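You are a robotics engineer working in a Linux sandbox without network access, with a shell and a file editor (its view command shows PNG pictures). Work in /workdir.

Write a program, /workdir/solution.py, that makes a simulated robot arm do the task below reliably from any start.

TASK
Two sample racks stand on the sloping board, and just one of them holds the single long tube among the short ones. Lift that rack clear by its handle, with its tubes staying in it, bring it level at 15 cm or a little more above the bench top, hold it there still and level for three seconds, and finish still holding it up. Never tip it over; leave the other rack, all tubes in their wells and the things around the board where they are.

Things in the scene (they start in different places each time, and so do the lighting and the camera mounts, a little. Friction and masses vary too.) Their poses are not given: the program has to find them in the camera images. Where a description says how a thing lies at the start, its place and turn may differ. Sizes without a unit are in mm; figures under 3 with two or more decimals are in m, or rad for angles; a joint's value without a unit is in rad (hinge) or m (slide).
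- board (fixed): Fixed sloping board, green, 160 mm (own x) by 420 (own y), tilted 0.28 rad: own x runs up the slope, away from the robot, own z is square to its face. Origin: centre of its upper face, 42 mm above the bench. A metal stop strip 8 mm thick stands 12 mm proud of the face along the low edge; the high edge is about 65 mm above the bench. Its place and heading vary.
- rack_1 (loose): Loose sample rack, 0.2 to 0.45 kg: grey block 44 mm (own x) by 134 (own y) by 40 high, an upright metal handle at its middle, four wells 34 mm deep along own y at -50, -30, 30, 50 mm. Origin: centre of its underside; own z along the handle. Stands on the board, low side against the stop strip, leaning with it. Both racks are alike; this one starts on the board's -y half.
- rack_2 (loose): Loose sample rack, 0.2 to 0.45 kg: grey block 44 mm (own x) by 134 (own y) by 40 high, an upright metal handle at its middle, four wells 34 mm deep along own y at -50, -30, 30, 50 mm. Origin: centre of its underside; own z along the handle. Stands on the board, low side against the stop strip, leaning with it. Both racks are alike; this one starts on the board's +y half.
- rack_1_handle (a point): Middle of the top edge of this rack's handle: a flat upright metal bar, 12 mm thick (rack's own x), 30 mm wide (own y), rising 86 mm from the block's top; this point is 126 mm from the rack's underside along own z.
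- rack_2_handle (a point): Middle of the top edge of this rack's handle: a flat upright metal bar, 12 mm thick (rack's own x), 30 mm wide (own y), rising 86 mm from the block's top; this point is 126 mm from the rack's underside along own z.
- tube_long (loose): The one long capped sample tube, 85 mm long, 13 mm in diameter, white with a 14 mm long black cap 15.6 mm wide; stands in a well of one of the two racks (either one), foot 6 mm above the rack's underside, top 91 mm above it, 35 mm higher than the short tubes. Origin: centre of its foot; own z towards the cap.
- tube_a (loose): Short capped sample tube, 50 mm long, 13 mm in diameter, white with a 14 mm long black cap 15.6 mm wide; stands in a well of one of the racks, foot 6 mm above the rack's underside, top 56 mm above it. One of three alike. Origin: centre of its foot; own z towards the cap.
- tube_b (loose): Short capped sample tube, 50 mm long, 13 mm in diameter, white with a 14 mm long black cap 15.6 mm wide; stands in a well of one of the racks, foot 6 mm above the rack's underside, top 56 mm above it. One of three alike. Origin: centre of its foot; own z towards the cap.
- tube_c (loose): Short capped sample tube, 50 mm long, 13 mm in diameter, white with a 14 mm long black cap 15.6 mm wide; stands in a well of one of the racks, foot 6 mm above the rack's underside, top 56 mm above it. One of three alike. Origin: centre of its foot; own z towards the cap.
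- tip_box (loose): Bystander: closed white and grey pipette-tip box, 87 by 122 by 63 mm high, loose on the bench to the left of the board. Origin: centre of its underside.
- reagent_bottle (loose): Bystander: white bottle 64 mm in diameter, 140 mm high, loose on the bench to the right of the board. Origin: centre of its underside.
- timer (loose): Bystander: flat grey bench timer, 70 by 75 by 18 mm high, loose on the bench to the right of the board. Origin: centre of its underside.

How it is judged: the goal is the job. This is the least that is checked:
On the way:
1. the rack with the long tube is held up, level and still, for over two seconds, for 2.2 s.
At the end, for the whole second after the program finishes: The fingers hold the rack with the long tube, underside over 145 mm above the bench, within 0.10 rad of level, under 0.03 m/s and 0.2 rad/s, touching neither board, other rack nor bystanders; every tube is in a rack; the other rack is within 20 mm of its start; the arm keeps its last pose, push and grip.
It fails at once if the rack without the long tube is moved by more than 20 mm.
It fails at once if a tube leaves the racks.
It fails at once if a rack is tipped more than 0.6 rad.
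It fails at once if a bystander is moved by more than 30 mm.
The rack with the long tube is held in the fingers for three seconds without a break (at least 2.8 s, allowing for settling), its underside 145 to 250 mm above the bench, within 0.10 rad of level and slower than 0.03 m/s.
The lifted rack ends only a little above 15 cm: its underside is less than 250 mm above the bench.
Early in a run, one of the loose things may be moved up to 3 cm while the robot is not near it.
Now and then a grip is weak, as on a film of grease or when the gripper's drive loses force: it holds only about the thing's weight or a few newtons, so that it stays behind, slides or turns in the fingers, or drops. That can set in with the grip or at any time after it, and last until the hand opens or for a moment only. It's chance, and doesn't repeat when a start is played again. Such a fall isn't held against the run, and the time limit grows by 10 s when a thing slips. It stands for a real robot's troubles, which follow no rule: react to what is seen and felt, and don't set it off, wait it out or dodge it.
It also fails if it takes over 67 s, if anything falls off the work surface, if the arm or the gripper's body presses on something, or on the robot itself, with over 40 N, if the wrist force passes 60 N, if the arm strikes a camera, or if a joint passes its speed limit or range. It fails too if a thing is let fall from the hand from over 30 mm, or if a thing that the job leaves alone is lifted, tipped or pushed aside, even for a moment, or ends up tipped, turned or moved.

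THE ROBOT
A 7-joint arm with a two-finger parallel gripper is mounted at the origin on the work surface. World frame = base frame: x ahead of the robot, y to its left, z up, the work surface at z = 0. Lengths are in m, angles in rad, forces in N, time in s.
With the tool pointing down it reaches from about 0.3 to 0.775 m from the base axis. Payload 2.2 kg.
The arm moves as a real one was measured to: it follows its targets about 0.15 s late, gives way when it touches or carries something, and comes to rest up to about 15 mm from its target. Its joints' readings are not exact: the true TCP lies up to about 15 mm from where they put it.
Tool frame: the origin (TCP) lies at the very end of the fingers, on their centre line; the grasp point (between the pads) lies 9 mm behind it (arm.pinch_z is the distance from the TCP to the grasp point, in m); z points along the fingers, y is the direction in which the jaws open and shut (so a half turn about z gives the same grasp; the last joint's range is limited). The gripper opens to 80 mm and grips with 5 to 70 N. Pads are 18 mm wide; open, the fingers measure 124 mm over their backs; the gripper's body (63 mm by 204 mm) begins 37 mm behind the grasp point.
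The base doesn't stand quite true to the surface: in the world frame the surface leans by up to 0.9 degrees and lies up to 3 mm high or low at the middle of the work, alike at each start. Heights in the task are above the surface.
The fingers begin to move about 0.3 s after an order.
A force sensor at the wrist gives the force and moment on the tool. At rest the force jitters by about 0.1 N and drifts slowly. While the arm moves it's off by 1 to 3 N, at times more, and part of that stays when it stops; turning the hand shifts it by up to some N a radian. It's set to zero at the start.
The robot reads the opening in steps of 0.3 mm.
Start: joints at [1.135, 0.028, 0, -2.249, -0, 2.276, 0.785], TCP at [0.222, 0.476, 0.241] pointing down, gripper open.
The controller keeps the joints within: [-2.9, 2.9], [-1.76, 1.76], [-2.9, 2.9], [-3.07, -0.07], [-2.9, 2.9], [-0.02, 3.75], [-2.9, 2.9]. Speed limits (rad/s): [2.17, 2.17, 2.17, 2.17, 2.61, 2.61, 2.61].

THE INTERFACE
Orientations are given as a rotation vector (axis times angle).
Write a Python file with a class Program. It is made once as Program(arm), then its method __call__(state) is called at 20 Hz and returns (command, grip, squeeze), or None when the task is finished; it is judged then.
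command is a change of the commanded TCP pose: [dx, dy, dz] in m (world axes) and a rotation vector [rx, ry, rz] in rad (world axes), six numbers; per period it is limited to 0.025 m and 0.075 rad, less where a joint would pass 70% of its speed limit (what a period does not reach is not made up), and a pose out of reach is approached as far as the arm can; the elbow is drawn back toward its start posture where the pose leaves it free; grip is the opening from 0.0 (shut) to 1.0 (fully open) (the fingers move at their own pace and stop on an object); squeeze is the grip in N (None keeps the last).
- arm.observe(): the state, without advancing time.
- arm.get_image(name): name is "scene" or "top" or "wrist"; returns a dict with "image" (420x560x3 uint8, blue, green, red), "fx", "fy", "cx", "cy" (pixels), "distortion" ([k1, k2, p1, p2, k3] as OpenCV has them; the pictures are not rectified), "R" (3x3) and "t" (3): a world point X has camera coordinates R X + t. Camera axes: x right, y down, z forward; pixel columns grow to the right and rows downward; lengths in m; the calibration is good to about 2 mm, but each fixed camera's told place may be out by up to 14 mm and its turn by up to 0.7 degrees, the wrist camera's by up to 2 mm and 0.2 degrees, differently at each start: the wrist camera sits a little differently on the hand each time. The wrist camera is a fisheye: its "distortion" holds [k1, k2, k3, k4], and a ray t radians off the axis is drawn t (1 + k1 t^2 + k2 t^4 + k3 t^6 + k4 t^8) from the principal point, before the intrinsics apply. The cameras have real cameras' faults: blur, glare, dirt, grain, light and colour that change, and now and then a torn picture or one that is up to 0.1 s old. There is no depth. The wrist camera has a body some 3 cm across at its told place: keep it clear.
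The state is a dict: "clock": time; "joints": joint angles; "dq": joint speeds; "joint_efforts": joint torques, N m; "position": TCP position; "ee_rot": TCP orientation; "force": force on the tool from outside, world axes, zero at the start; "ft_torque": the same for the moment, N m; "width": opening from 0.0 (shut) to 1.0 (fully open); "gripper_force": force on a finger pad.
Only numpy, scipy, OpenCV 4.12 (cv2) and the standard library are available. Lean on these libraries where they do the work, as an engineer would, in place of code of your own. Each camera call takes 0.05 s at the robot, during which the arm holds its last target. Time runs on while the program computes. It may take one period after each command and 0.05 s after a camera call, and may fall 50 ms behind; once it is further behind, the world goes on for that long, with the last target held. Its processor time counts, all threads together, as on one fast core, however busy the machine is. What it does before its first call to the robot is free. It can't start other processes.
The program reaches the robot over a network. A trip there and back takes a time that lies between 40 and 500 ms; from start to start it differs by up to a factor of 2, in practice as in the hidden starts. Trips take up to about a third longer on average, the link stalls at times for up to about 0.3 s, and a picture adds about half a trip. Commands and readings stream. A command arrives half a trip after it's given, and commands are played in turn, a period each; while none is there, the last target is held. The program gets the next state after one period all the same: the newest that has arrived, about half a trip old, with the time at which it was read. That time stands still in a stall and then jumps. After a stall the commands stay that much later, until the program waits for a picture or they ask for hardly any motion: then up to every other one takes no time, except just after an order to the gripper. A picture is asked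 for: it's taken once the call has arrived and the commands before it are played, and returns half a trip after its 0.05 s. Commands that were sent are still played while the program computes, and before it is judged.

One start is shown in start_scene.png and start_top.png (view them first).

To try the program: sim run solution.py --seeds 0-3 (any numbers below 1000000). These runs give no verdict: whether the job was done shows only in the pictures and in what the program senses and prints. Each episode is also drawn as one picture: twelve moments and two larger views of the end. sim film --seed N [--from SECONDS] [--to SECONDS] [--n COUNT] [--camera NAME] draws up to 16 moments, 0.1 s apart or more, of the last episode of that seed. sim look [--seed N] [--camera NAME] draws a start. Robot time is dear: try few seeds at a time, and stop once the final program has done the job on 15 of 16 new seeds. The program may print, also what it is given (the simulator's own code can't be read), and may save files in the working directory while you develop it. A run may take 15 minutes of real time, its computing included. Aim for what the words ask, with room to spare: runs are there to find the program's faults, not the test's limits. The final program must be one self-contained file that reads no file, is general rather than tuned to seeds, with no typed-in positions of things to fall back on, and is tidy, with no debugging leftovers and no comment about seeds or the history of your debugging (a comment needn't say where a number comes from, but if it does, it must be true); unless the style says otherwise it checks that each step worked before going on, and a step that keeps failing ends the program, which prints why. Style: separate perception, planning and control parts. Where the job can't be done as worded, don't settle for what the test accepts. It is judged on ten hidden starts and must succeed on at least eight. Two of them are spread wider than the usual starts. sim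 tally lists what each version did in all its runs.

View /workdir/start_scene.png

View /workdir/start_top.png

```bash
cd /workdir; ls -la; sim --help; sim run --help; sim film --help; sim look --help; nproc; python3 -c "import cv2,scipy,numpy;print(cv2.__version__,scipy.__version__,numpy.__version__)"
```

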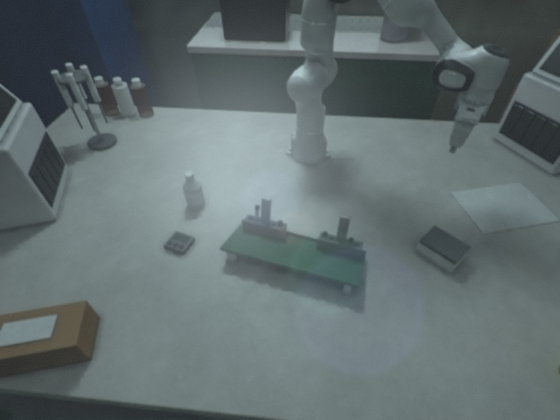

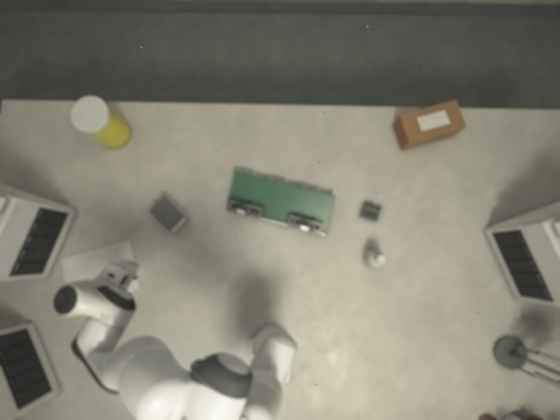

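```text
total 460
drwxr-xr-x  3 agent agent   4096 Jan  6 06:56 .
drwxr-xr-x 23 root  root    4096 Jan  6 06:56 ..
drwxr-xr-x  2 agent agent   4096 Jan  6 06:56 pics
-rw-r--r--  1 agent agent 251119 Jan  1  1970 start_scene.png
-rw-r--r--  1 agent agent 201904 Jan  1  1970 start_top.png
usage: sim [-h] {run,look,film,tally} ...

positional arguments:
  {run,look,film,tally}

options:
  -h, --help            show this help message and exit
usage: sim run [-h] [--seeds SEEDS] [--film] program

positional arguments:
  program

options:
  -h, --help     show this help message and exit
  --seeds SEEDS
  --film
usage: sim film [-h] [--seed SEED] [--from START] [--to STOP] [--n N]
                [--camera CAMERA]

options:
  -h, --help       show this help message and exit
  --seed SEED
  --from START
  --to STOP
  --n N
  --camera CAMERA
usage: sim look [-h] [--seed SEED] [--camera CAMERA]

options:
  -h, --help       show this help message and exit
  --seed SEED
  --camera CAMERA
4
4.12.0 1.16.1 2.3.5
```

```bash
cd /workdir; sim look --seed 1; sim look --seed 1 --camera wrist; sim look --seed 2 --camera top;  ls pics; python3 -c "import matplotlib; print('mpl')"; pip list 2>/dev/null
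```

```text
picture: /workdir/pics/look_1.png
picture: /workdir/pics/look_2.png
picture: /workdir/pics/look_3.png
look_1.png
look_2.png
look_3.png
Traceback (most recent call last):
  File "<string>", line 1, in <module>
    import matplotlib; print('mpl')
    ^^^^^^^^^^^^^^^^^
ModuleNotFoundError: No module named 'matplotlib'
```

View /workdir/pics/look_1.png

View /workdir/pics/look_2.png

View /workdir/pics/look_3.png

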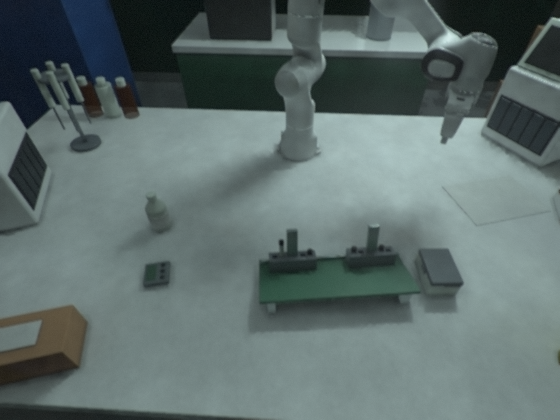

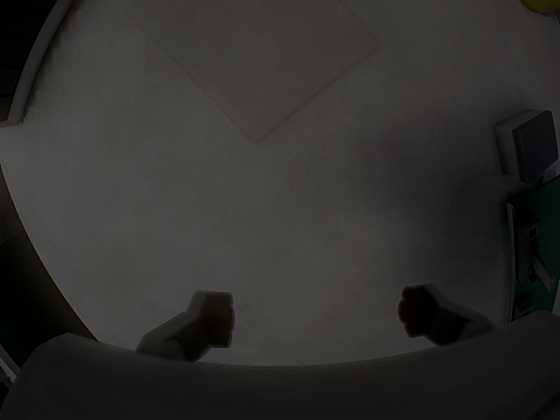

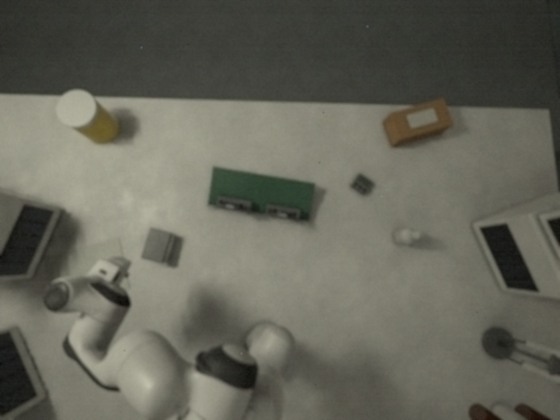

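```bash
cd /workdir; mkdir -p dev data; cat > dev/probe0.py <<'E'
import numpy as np, pickle, os, time
np.set_printoptions(precision=4, suppress=True)
class Program:
    def __init__(s, arm): s.arm=arm; s.n=0
    def __call__(s, st):
        print(st, s.arm.pinch_z, dir(s.arm), os.getcwd())
        out={}
        for n in ("scene","top","wrist"):
            im=s.arm.get_image(n); out[n]=im
            print(n,{k:v for k,v in im.items() if k!="image"}, -np.array(im["R"]).T@im["t"], s.arm.observe()["clock"])
        out['st']=s.arm.observe()
        pickle.dump(out,open("data/p0_%d.pkl"%(time.time()*1000),"wb"))
        return None
E
sim run dev/probe0.py --seeds 0-1; ls data pics
```

```text
seed 0: ran (3.1 s)
  peaks (forces smoothed over 0.04 s; joint_speed as a share of its limit): {'wrist_N': 0.04, 'joint_speed': 0.0}
  printed:
    {'clock': 0.0, 'joints': array([ 1.1349,  0.031 ,  0.0001, -2.2482, -0.    ,  2.2764,  0.7854]), 'dq': array([-0.0009, -0.0007, -0.0011, -0.0005, -0.0002,  0.0016,  0.0001]), 'joint_efforts': array([  0.2794, -30.2366,   0.389 ,  21.1886,   0.4606,   2.3893,
            -0.0289]), 'position': array([0.2216, 0.4759, 0.2397]), 'ee_rot': array([ 2.6479,  1.6879, -0.0037]), 'force': array([0., 0., 0.]), 'ft_torque': array([-0.0037, -0.0024, -0.0056]), 'gripper_force': 0.0, 'width': 1.0017391304347827} 0.0088 ['PlanningError', '__class__', '__delattr__', '__dict__', '__dir__', '__doc__', '__eq__', '__format__', '__ge__', '__getattribute__', '__getstate__', '__gt__', '__hash__', '__init__', '__init_subclass__', '__le__', '__lt__', '__module__', '__ne__', '__new__', '__reduce__', '__reduce_ex__', '__repr__', '__setattr__', '__sizeof__', '__str__', '__subclasshook__', '__weakref__', 'get_image', 'observe', 'pinch_z'] /workdir
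    scene {'fx': 338.3625, 'fy': 337.89875, 'cx': 286.79749999999996, 'cy': 213.6475, 'distortion': array([0., 0., 0., 0., 0.]), 'R': array([[-0.0945,  0.9955,  0.0101],
           [ 0.7219,  0.0755, -0.6879],
           [-0.6855, -0.0577, -0.7257]]), 't': array([ 0.0732, -0.262 ,  1.4526])} [1.1919 0.0308 0.8732] 0.4083
    top {'fx': 305.9816666666667, 'fy': 305.795, 'cx': 280.67833333333334, 'cy': 213.79333333333335, 'distortion': array([0., 0., 0., 0., 0.]), 'R': array([[-0.013 , -0.9999,  0.0015],
           [-0.9883,  0.0126, -0.152 ],
           [ 0.152 , -0.0035, -0.9884]]), 't': array([-0.0403,  0.5068,  1.1801])} [ 0.321  -0.0426  1.2435] 1.0167
    wrist {'fx': 262.45099999999996, 'fy': 262.4545, 'cx': 276.294, 'cy': 219.0795, 'distortion': array([-0.0233, -0.0003, -0.0001, -0.0005]), 'R': array([[ 0.9067, -0.4219,  0.0011],
           [-0.397 , -0.8523,  0.3407],
           [-0.1428, -0.3093, -0.9402]]), 't': array([0.0195, 0.449 , 0.515 ])} [0.2341 0.5502 0.3312] 1.6333
seed 1: ran (3.15 s)
  peaks (forces smoothed over 0.04 s; joint_speed as a share of its limit): {'wrist_N': 0.04, 'joint_speed': 0.0}
  printed:
    {'clock': 0.0, 'joints': array([ 1.1349,  0.031 ,  0.0001, -2.2482,  0.    ,  2.2764,  0.7854]), 'dq': array([-0.0008, -0.0004,  0.0005,  0.0002, -0.0001,  0.0009,  0.0004]), 'joint_efforts': array([  0.2869, -30.1804,   0.416 ,  21.2556,   0.5106,   2.4109,
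            -0.0298]), 'position': array([0.2216, 0.4759, 0.2397]), 'ee_rot': array([ 2.6479,  1.6879, -0.0037]), 'force': array([0., 0., 0.]), 'ft_torque': array([ 0.0055, -0.0127,  0.0038]), 'gripper_force': 0.0, 'width': 1.0017391304347827} 0.0088 ['PlanningError', '__class__', '__delattr__', '__dict__', '__dir__', '__doc__', '__eq__', '__format__', '__ge__', '__getattribute__', '__getstate__', '__gt__', '__hash__', '__init__', '__init_subclass__', '__le__', '__lt__', '__module__', '__ne__', '__new__', '__reduce__', '__reduce_ex__', '__repr__', '__setattr__', '__sizeof__', '__str__', '__subclasshook__', '__weakref__', 'get_image', 'observe', 'pinch_z'] /workdir
    scene {'fx': 338.3625, 'fy': 337.89875, 'cx': 286.79749999999996, 'cy': 213.6475, 'distortion': array([0., 0., 0., 0., 0.]), 'R': array([[-0.0578,  0.9983,  0.0096],
           [ 0.713 ,  0.048 , -0.6995],
           [-0.6988, -0.0336, -0.7145]]), 't': array([ 0.0497, -0.2765,  1.4291])} [1.1987 0.0117 0.8273] 0.4
    top {'fx': 305.9816666666667, 'fy': 305.795, 'cx': 280.67833333333334, 'cy': 213.79333333333335, 'distortion': array([0., 0., 0., 0., 0.]), 'R': array([[-0.0196, -0.9998, -0.0089],
           [-0.9867,  0.0208, -0.1614],
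           [ 0.1615,  0.0056, -0.9869]]), 't': array([-0.0121,  0.4931,  1.1941])} [ 0.2934 -0.029   1.2578] 1.025
    wrist {'fx': 262.45099999999996, 'fy': 262.4545, 'cx': 276.294, 'cy': 219.0795, 'distortion': array([-0.0233, -0.0003, -0.0001, -0.0005]), 'R': array([[ 0.9067, -0.4219,  0.0011],
           [-0.397 , -0.8523,  0.3407],
           [-0.1428, -0.3093, -0.9402]]), 't': array([0.0195, 0.449 , 0.515 ])} [0.2341 0.5502 0.3312] 1.6333
2 run
data:
p0_1799218619867.pkl
p0_1799218620419.pkl

pics:
look_1.png
look_2.png
look_3.png
```

```bash
cd /workdir; cat > dev/probe1.py <<'E'
import numpy as np, pickle, os, time, cv2
from scipy.spatial.transform import Rotation as Rot
np.set_printoptions(precision=4, suppress=True)
def board(im):
    I=cv2.GaussianBlur(im["image"],(0,0),1).astype(np.float32)+4
    g=np.log(I[...,1]/I[...,2]); g-=np.median(g)
    gb=np.log(I[...,1]/I[...,0]); gb-=np.median(gb)
    m=((g>0.2)&(gb>0.03)).astype(np.uint8)
    n,l,s,c=cv2.connectedComponentsWithStats(m); k=1+np.argmax(s[1:,4])
    v,u=np.nonzero(l==k)
    d=np.c_[(u-im["cx"])/im["fx"],(v-im["cy"])/im["fy"],np.ones(len(u))]@im["R"]; C=-im["R"].T@im["t"]
    P=C+d*((0.045-C[2])/d[:,2:])
    (x,y),(w,h),a=cv2.minAreaRect(P[:,:2].astype(np.float32)); a=np.radians(a)
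    if w>h: a+=np.pi/2
    a=(a+np.pi/2)%np.pi-np.pi/2
    print("board",x,y,w,h,a)
    return np.array([x,y,0.042]),a
class Program:
    def __init__(s, arm): s.arm=arm; s.g=s.run(); s.shots=[]; s.log=[]
    def __call__(s, st):
        s.st=st; s.log.append(st)
        return next(s.g,None)
    def move(s,p,R):
        dp=p-s.p; dr=(R*s.R.inv()).as_rotvec()
        T=max(np.linalg.norm(dp)/0.2,np.linalg.norm(dr)/0.7,0.5); n=int(T*20)
        u=np.diff((1-np.cos(np.linspace(0,np.pi,n+1)))/2)
        for k in u: yield np.r_[dp*k,dr*k],1.0,None
        s.p=p; s.R=R
        for k in range(12): yield np.zeros(6),1.0,None
    def snap(s,n):
        im=s.arm.get_image(n); st=s.arm.observe(); s.shots.append((n,im,st))
        print(n,st["clock"],s.p,st["position"]-s.p,(Rot.from_rotvec(st["ee_rot"])*s.R.inv()).as_rotvec(),st["force"],st["joints"])
        return im
    def run(s):
        s.p=s.st["position"].copy(); s.R=Rot.from_rotvec(s.st["ee_rot"])
        c,a=board(s.snap("top")); s.snap("scene")
        H=Rot.from_euler("z",a); B=H*Rot.from_euler("y",-0.28); down=Rot.from_euler("x",np.pi)
        yield from s.move(c+H.apply([-0.02,0,0.2]),H*down); s.snap("wrist")
        yield from s.move(c+H.apply([-0.12,0,0.18]),B*down); s.snap("wrist")
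        G=B*Rot.from_euler("z",np.pi/2)*down
        for y in (0.1,-0.1):
            yield from s.move(c+B.apply([-0.055,y,0.21]),G); s.snap("wrist")
            yield from s.move(c+B.apply([-0.055,y,0.165]),G); s.snap("wrist")
        pickle.dump((s.shots,s.log),open("data/p1_%d.pkl"%(time.time()*1000),"wb"))
E
sim run dev/probe1.py --seeds 0-3; ls data pics
cat > dev/sheet.py <<'E'
import sys,pickle,cv2,numpy as np
shots=pickle.load(open(sys.argv[1],'rb'))[0]
ims=[s[1]["image"] for s in shots if s[0]=="wrist"]
while len(ims)%3: ims.append(ims[0]*0)
cv2.imwrite(sys.argv[2],np.vstack([np.hstack(ims[i:i+3]) for i in range(0,len(ims),3)]))
E
i=0; for f in data/p1_*; do python3 dev/sheet.py $f pics/s$i.png; i=$((i+1)); done
```

```text
seed 0: ran (18.13 s)
  peaks (forces smoothed over 0.04 s; joint_speed as a share of its limit): {'wrist_N': 2.56, 'joint_speed': 0.69}
  printed:
    top 0.4083 [0.2216 0.4759 0.2397] [0. 0. 0.] [ 0. -0.  0.] [-0.1155 -0.0715 -0.008 ] [ 1.1349  0.031   0.0001 -2.2481  0.      2.2764  0.7854]
    board 0.6038717031478882 -0.13128085434436798 0.33170443773269653 0.13928917050361633 -0.38240250197615033
    scene 1.0167 [0.2216 0.4759 0.2397] [ 0. -0. -0.] [ 0. -0.  0.] [-0.0645 -0.0899 -0.0772] [ 1.1349  0.031   0.0001 -2.2482 -0.      2.2764  0.7854]
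    wrist 5.7667 [ 0.5853 -0.1238  0.242 ] [ 0.0009 -0.0005 -0.0023] [-0.0042 -0.0235  0.021 ] [ 0.4971 -0.65   -0.1042] [ 0.0698  0.2321 -0.2928 -1.9962  0.0863  2.2408  0.8792]
    wrist 7.5333 [ 0.4925 -0.0865  0.222 ] [ 0.0044 -0.0026  0.0024] [0.0087 0.0373 0.0122] [ 0.5235 -0.4903 -0.0695] [ 0.0315 -0.0857 -0.2068 -2.5157 -0.1506  2.6641  1.1039]
    wrist 10.9417 [0.5383 0.0029 0.2286] [ 0.0046 -0.0015  0.001 ] [ 0.0031 -0.0124 -0.0218] [-0.0066  0.007   0.0202] [ 0.0488  0.0019 -0.0367 -2.4065 -0.2404  2.6662 -0.1681]
    wrist 12.7083 [ 0.5498 -0.0018  0.1854] [ 0.0035 -0.0011 -0.0006] [-0.0069  0.0208 -0.005 ] [-0.1175  0.1469  0.0681] [ 0.0376  0.1265 -0.0377 -2.3715 -0.2659  2.7243 -0.1681]
    wrist 14.9083 [ 0.4637 -0.1827  0.2286] [ 0.0099 -0.0048 -0.0005] [-0.0219  0.0048 -0.0175] [-0.059   0.0375 -0.1275] [-0.206  -0.0916 -0.1732 -2.5329 -0.1045  2.7243 -0.6798]
    wrist 16.6583 [ 0.4752 -0.1873  0.1854] [ 0.0038 -0.0022 -0.0009] [-0.0144  0.0205 -0.0168] [-0.0847  0.0943  0.0133] [-0.256   0.0274 -0.1217 -2.5261 -0.0718  2.8186 -0.7013]
seed 1: ran (17.27 s)
  peaks (forces smoothed over 0.04 s; joint_speed as a share of its limit): {'wrist_N': 2.42, 'joint_speed': 0.69}
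  printed:
    top 0.4 [0.2216 0.4759 0.2397] [ 0. -0.  0.] [ 0. -0. -0.] [ 0.0739  0.0221 -0.0652] [ 1.1349  0.031   0.0001 -2.2482 -0.      2.2764  0.7854]
    board 0.647840678691864 0.14000356197357178 0.14066113531589508 0.4004710614681244 0.13396937820767607
    scene 1.025 [0.2216 0.4759 0.2397] [ 0. -0.  0.] [ 0. -0. -0.] [-0.0905  0.0217 -0.0878] [ 1.1349  0.031   0.0001 -2.2482 -0.      2.2764  0.7854]
    wrist 4.9 [0.628  0.1373 0.242 ] [ 0.001   0.0005 -0.0022] [ 0.0086 -0.0228  0.0202] [-0.3561 -0.0257  0.1114] [ 0.419   0.3573 -0.2259 -1.8103  0.1005  2.181   0.7824]
    wrist 6.6167 [0.5289 0.124  0.222 ] [0.0105 0.0016 0.0028] [-0.0054  0.0513  0.0168] [-0.4602  0.0473 -0.1802] [ 0.4137  0.0487 -0.1825 -2.3483 -0.0158  2.624   0.8801]
    wrist 10.1 [0.5246 0.2243 0.2286] [0.0079 0.0004 0.0021] [-0.0156  0.0013 -0.0284] [-0.0439  0.1717  0.0243] [ 0.3964  0.0939  0.0135 -2.2808 -0.1986  2.6267 -0.3228]
    wrist 11.8333 [0.5369 0.226  0.1854] [0.0088 0.001  0.0004] [-0.0246  0.0127 -0.0145] [ 0.0759  0.138  -0.0029] [ 0.4066  0.2137 -0.0072 -2.2478 -0.2171  2.7009 -0.3229]
    wrist 14.1167 [0.5513 0.0261 0.2286] [ 0.0177  0.0011 -0.0002] [-0.0361 -0.016  -0.0195] [ 0.1439  0.2011 -0.0488] [ 0.155   0.0678 -0.1056 -2.3403 -0.0252  2.7009 -0.8333]
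    wrist 15.8 [0.5636 0.0277 0.1854] [0.009  0.001  0.0003] [-0.0348  0.0099 -0.0206] [ 0.1363  0.1607 -0.0352] [ 0.1252  0.1666 -0.073  -2.33   -0.0124  2.7636 -0.8377]
seed 2: ran (16.82 s)
  peaks (forces smoothed over 0.04 s; joint_speed as a share of its limit): {'wrist_N': 2.87, 'joint_speed': 0.68}
  printed:
    top 0.375 [0.2216 0.4759 0.2397] [ 0. -0. -0.] [-0.  0. -0.] [ 0.0607  0.0035 -0.091 ] [ 1.1349  0.031   0.0001 -2.2482  0.      2.2764  0.7854]
    board 0.5927775502204895 0.035668522119522095 0.4033777117729187 0.14320199191570282 -0.13528578705688066
    scene 0.8667 [0.2216 0.4759 0.2397] [ 0. -0. -0.] [-0.  0. -0.] [ 0.0024 -0.0992 -0.0109] [ 1.1349  0.031   0.0001 -2.2482 -0.      2.2764  0.7854]
    wrist 4.85 [0.573  0.0384 0.242 ] [ 0.0006 -0.0008 -0.0019] [-0.0032 -0.0243  0.0234] [ 0.0777 -0.1006 -0.0512] [ 0.3316  0.1603 -0.2724 -2.0906  0.0503  2.2687  0.9284]
    wrist 6.55 [0.4739 0.0519 0.222 ] [ 0.0028 -0.0013  0.002 ] [-0.0038  0.0327  0.0104] [-0.0222 -0.2342 -0.1658] [ 0.2707 -0.1567 -0.1646 -2.598  -0.1994  2.6757  1.182 ]
    wrist 9.9333 [0.4964 0.1497 0.2286] [0.0031 0.001  0.0005] [ 0.0139 -0.0137 -0.0185] [-0.0685 -0.1398 -0.0119] [ 0.3432 -0.0536 -0.0411 -2.4757 -0.2605  2.6783 -0.1091]
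    wrist 11.5167 [0.5087 0.148  0.1854] [ 0.0022 -0.0007 -0.0011] [-0.0099  0.0179  0.0003] [ 0.0417 -0.0574 -0.0104] [ 0.3255  0.0754 -0.0412 -2.4415 -0.2942  2.738  -0.1091]
    wrist 13.6917 [ 0.4694 -0.0485  0.2286] [ 0.009  -0.0014 -0.0003] [-0.0159 -0.0061 -0.0152] [ 0.0232 -0.0798  0.0362] [ 0.0838 -0.1739 -0.1963 -2.6247 -0.1488  2.738  -0.623 ]
    wrist 15.3333 [ 0.4817 -0.0501  0.1854] [ 0.0024 -0.0006 -0.0011] [-0.0139  0.0157 -0.0149] [-0.1431  0.1567  0.1249] [ 0.0293 -0.0442 -0.1398 -2.6175 -0.1064  2.8378 -0.6514]
seed 3: ran (16.36 s)
  peaks (forces smoothed over 0.04 s; joint_speed as a share of its limit): {'wrist_N': 3.72, 'joint_speed': 0.56}
  printed:
    top 0.2667 [0.2216 0.4759 0.2397] [ 0. -0.  0.] [-0. -0.  0.] [-0.0549  0.0507 -0.0961] [ 1.1349  0.031   0.0001 -2.2482 -0.      2.2764  0.7854]
    board 0.632681131362915 -0.08913649618625641 0.10420762747526169 0.27367740869522095 0.4974334842043793
    scene 0.6583 [0.2216 0.4759 0.2397] [ 0. -0.  0.] [-0. -0.  0.] [ 0.0036  0.0126 -0.0181] [ 1.1349  0.031   0.0001 -2.2482 -0.      2.2764  0.7854]
    wrist 5.1417 [ 0.6151 -0.0987  0.242 ] [ 0.0013  0.0005 -0.0023] [-0.0004 -0.024  -0.0073] [ 0.0326 -0.1035 -0.1664] [ 0.1059  0.304  -0.2854 -1.8946  0.1094  2.208   0.0651]
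    wrist 6.7 [ 0.5272 -0.1464  0.222 ] [-0.0009 -0.0002  0.0001] [0.0035 0.0208 0.0018] [-0.1057  0.1002 -0.0174] [-0.1111  0.0549 -0.1949 -2.3233  0.3636  2.5216 -0.2988]
    wrist 9.925 [ 0.4875 -0.0542  0.2286] [ 0.0016  0.     -0.0027] [ 0.0233  0.0292 -0.016 ] [-0.1537 -0.0854 -0.2311] [-0.0811 -0.1077 -0.0583 -2.5186  0.3336  2.5843 -1.6704]
    wrist 11.4333 [ 0.4984 -0.0482  0.1854] [-0.0035 -0.0005 -0.0023] [ 0.0022  0.0255 -0.0074] [-0.1704 -0.0277 -0.2583] [-0.0607 -0.0006 -0.0464 -2.5293  0.3787  2.7092 -1.7111]
    wrist 13.4583 [ 0.5829 -0.2299  0.2286] [-0.0003  0.0002 -0.0023] [-0.0024 -0.007  -0.0185] [-0.0544  0.0074 -0.2317] [-0.3261  0.2561 -0.0922 -2.0365  0.3792  2.442  -1.9515]
    wrist 14.9333 [ 0.5939 -0.224   0.1854] [-0.0028  0.0023 -0.0018] [ 0.0166  0.0168 -0.011 ] [-0.2875 -0.0603 -0.13  ] [-0.3851  0.3456 -0.0109 -2.0169  0.3792  2.4867 -1.9515]
seed 0 drawn, picture: /workdir/pics/film_6_0.png
seed 1 drawn, picture: /workdir/pics/film_6_1.png
seed 2 drawn, picture: /workdir/pics/film_6_2.png
seed 3 drawn, picture: /workdir/pics/film_6_3.png
4 run
data:
p0_1799218619867.pkl
p0_1799218620419.pkl
p1_1799218688432.pkl
p1_1799218688868.pkl
p1_1799218688940.pkl
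p1_1799218689586.pkl

pics:
film_6_0.png
film_6_1.png
film_6_2.png
film_6_3.png
look_1.png
look_2.png
look_3.png
```

View /workdir/pics/s0.png

View /workdir/pics/s1.png

View /workdir/pics/s2.png

View /workdir/pics/s3.png

View /workdir/pics/film_6_3.png

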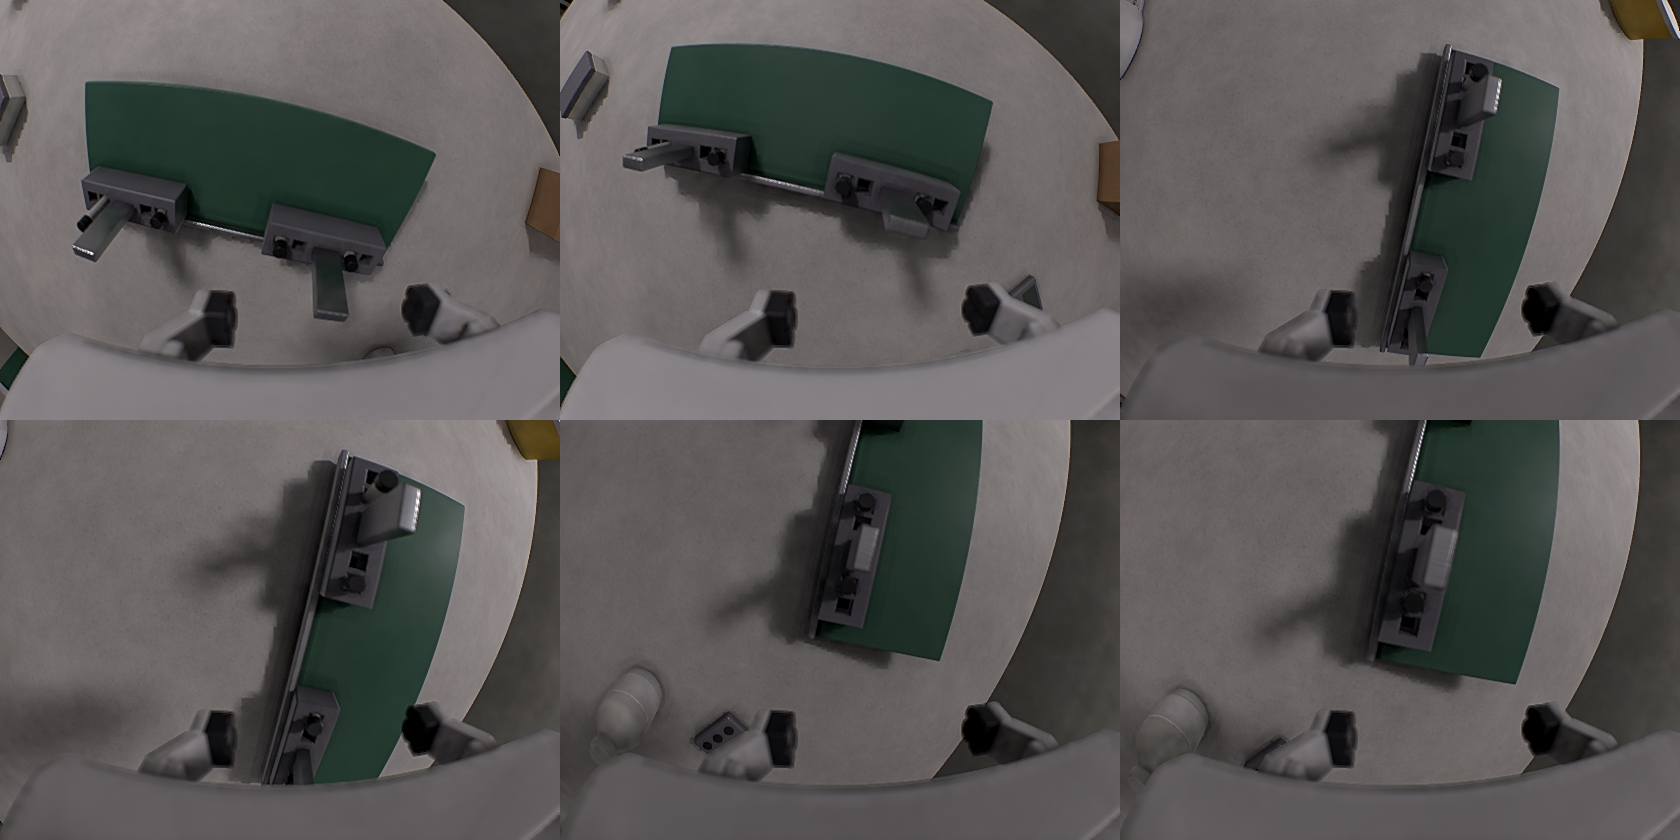

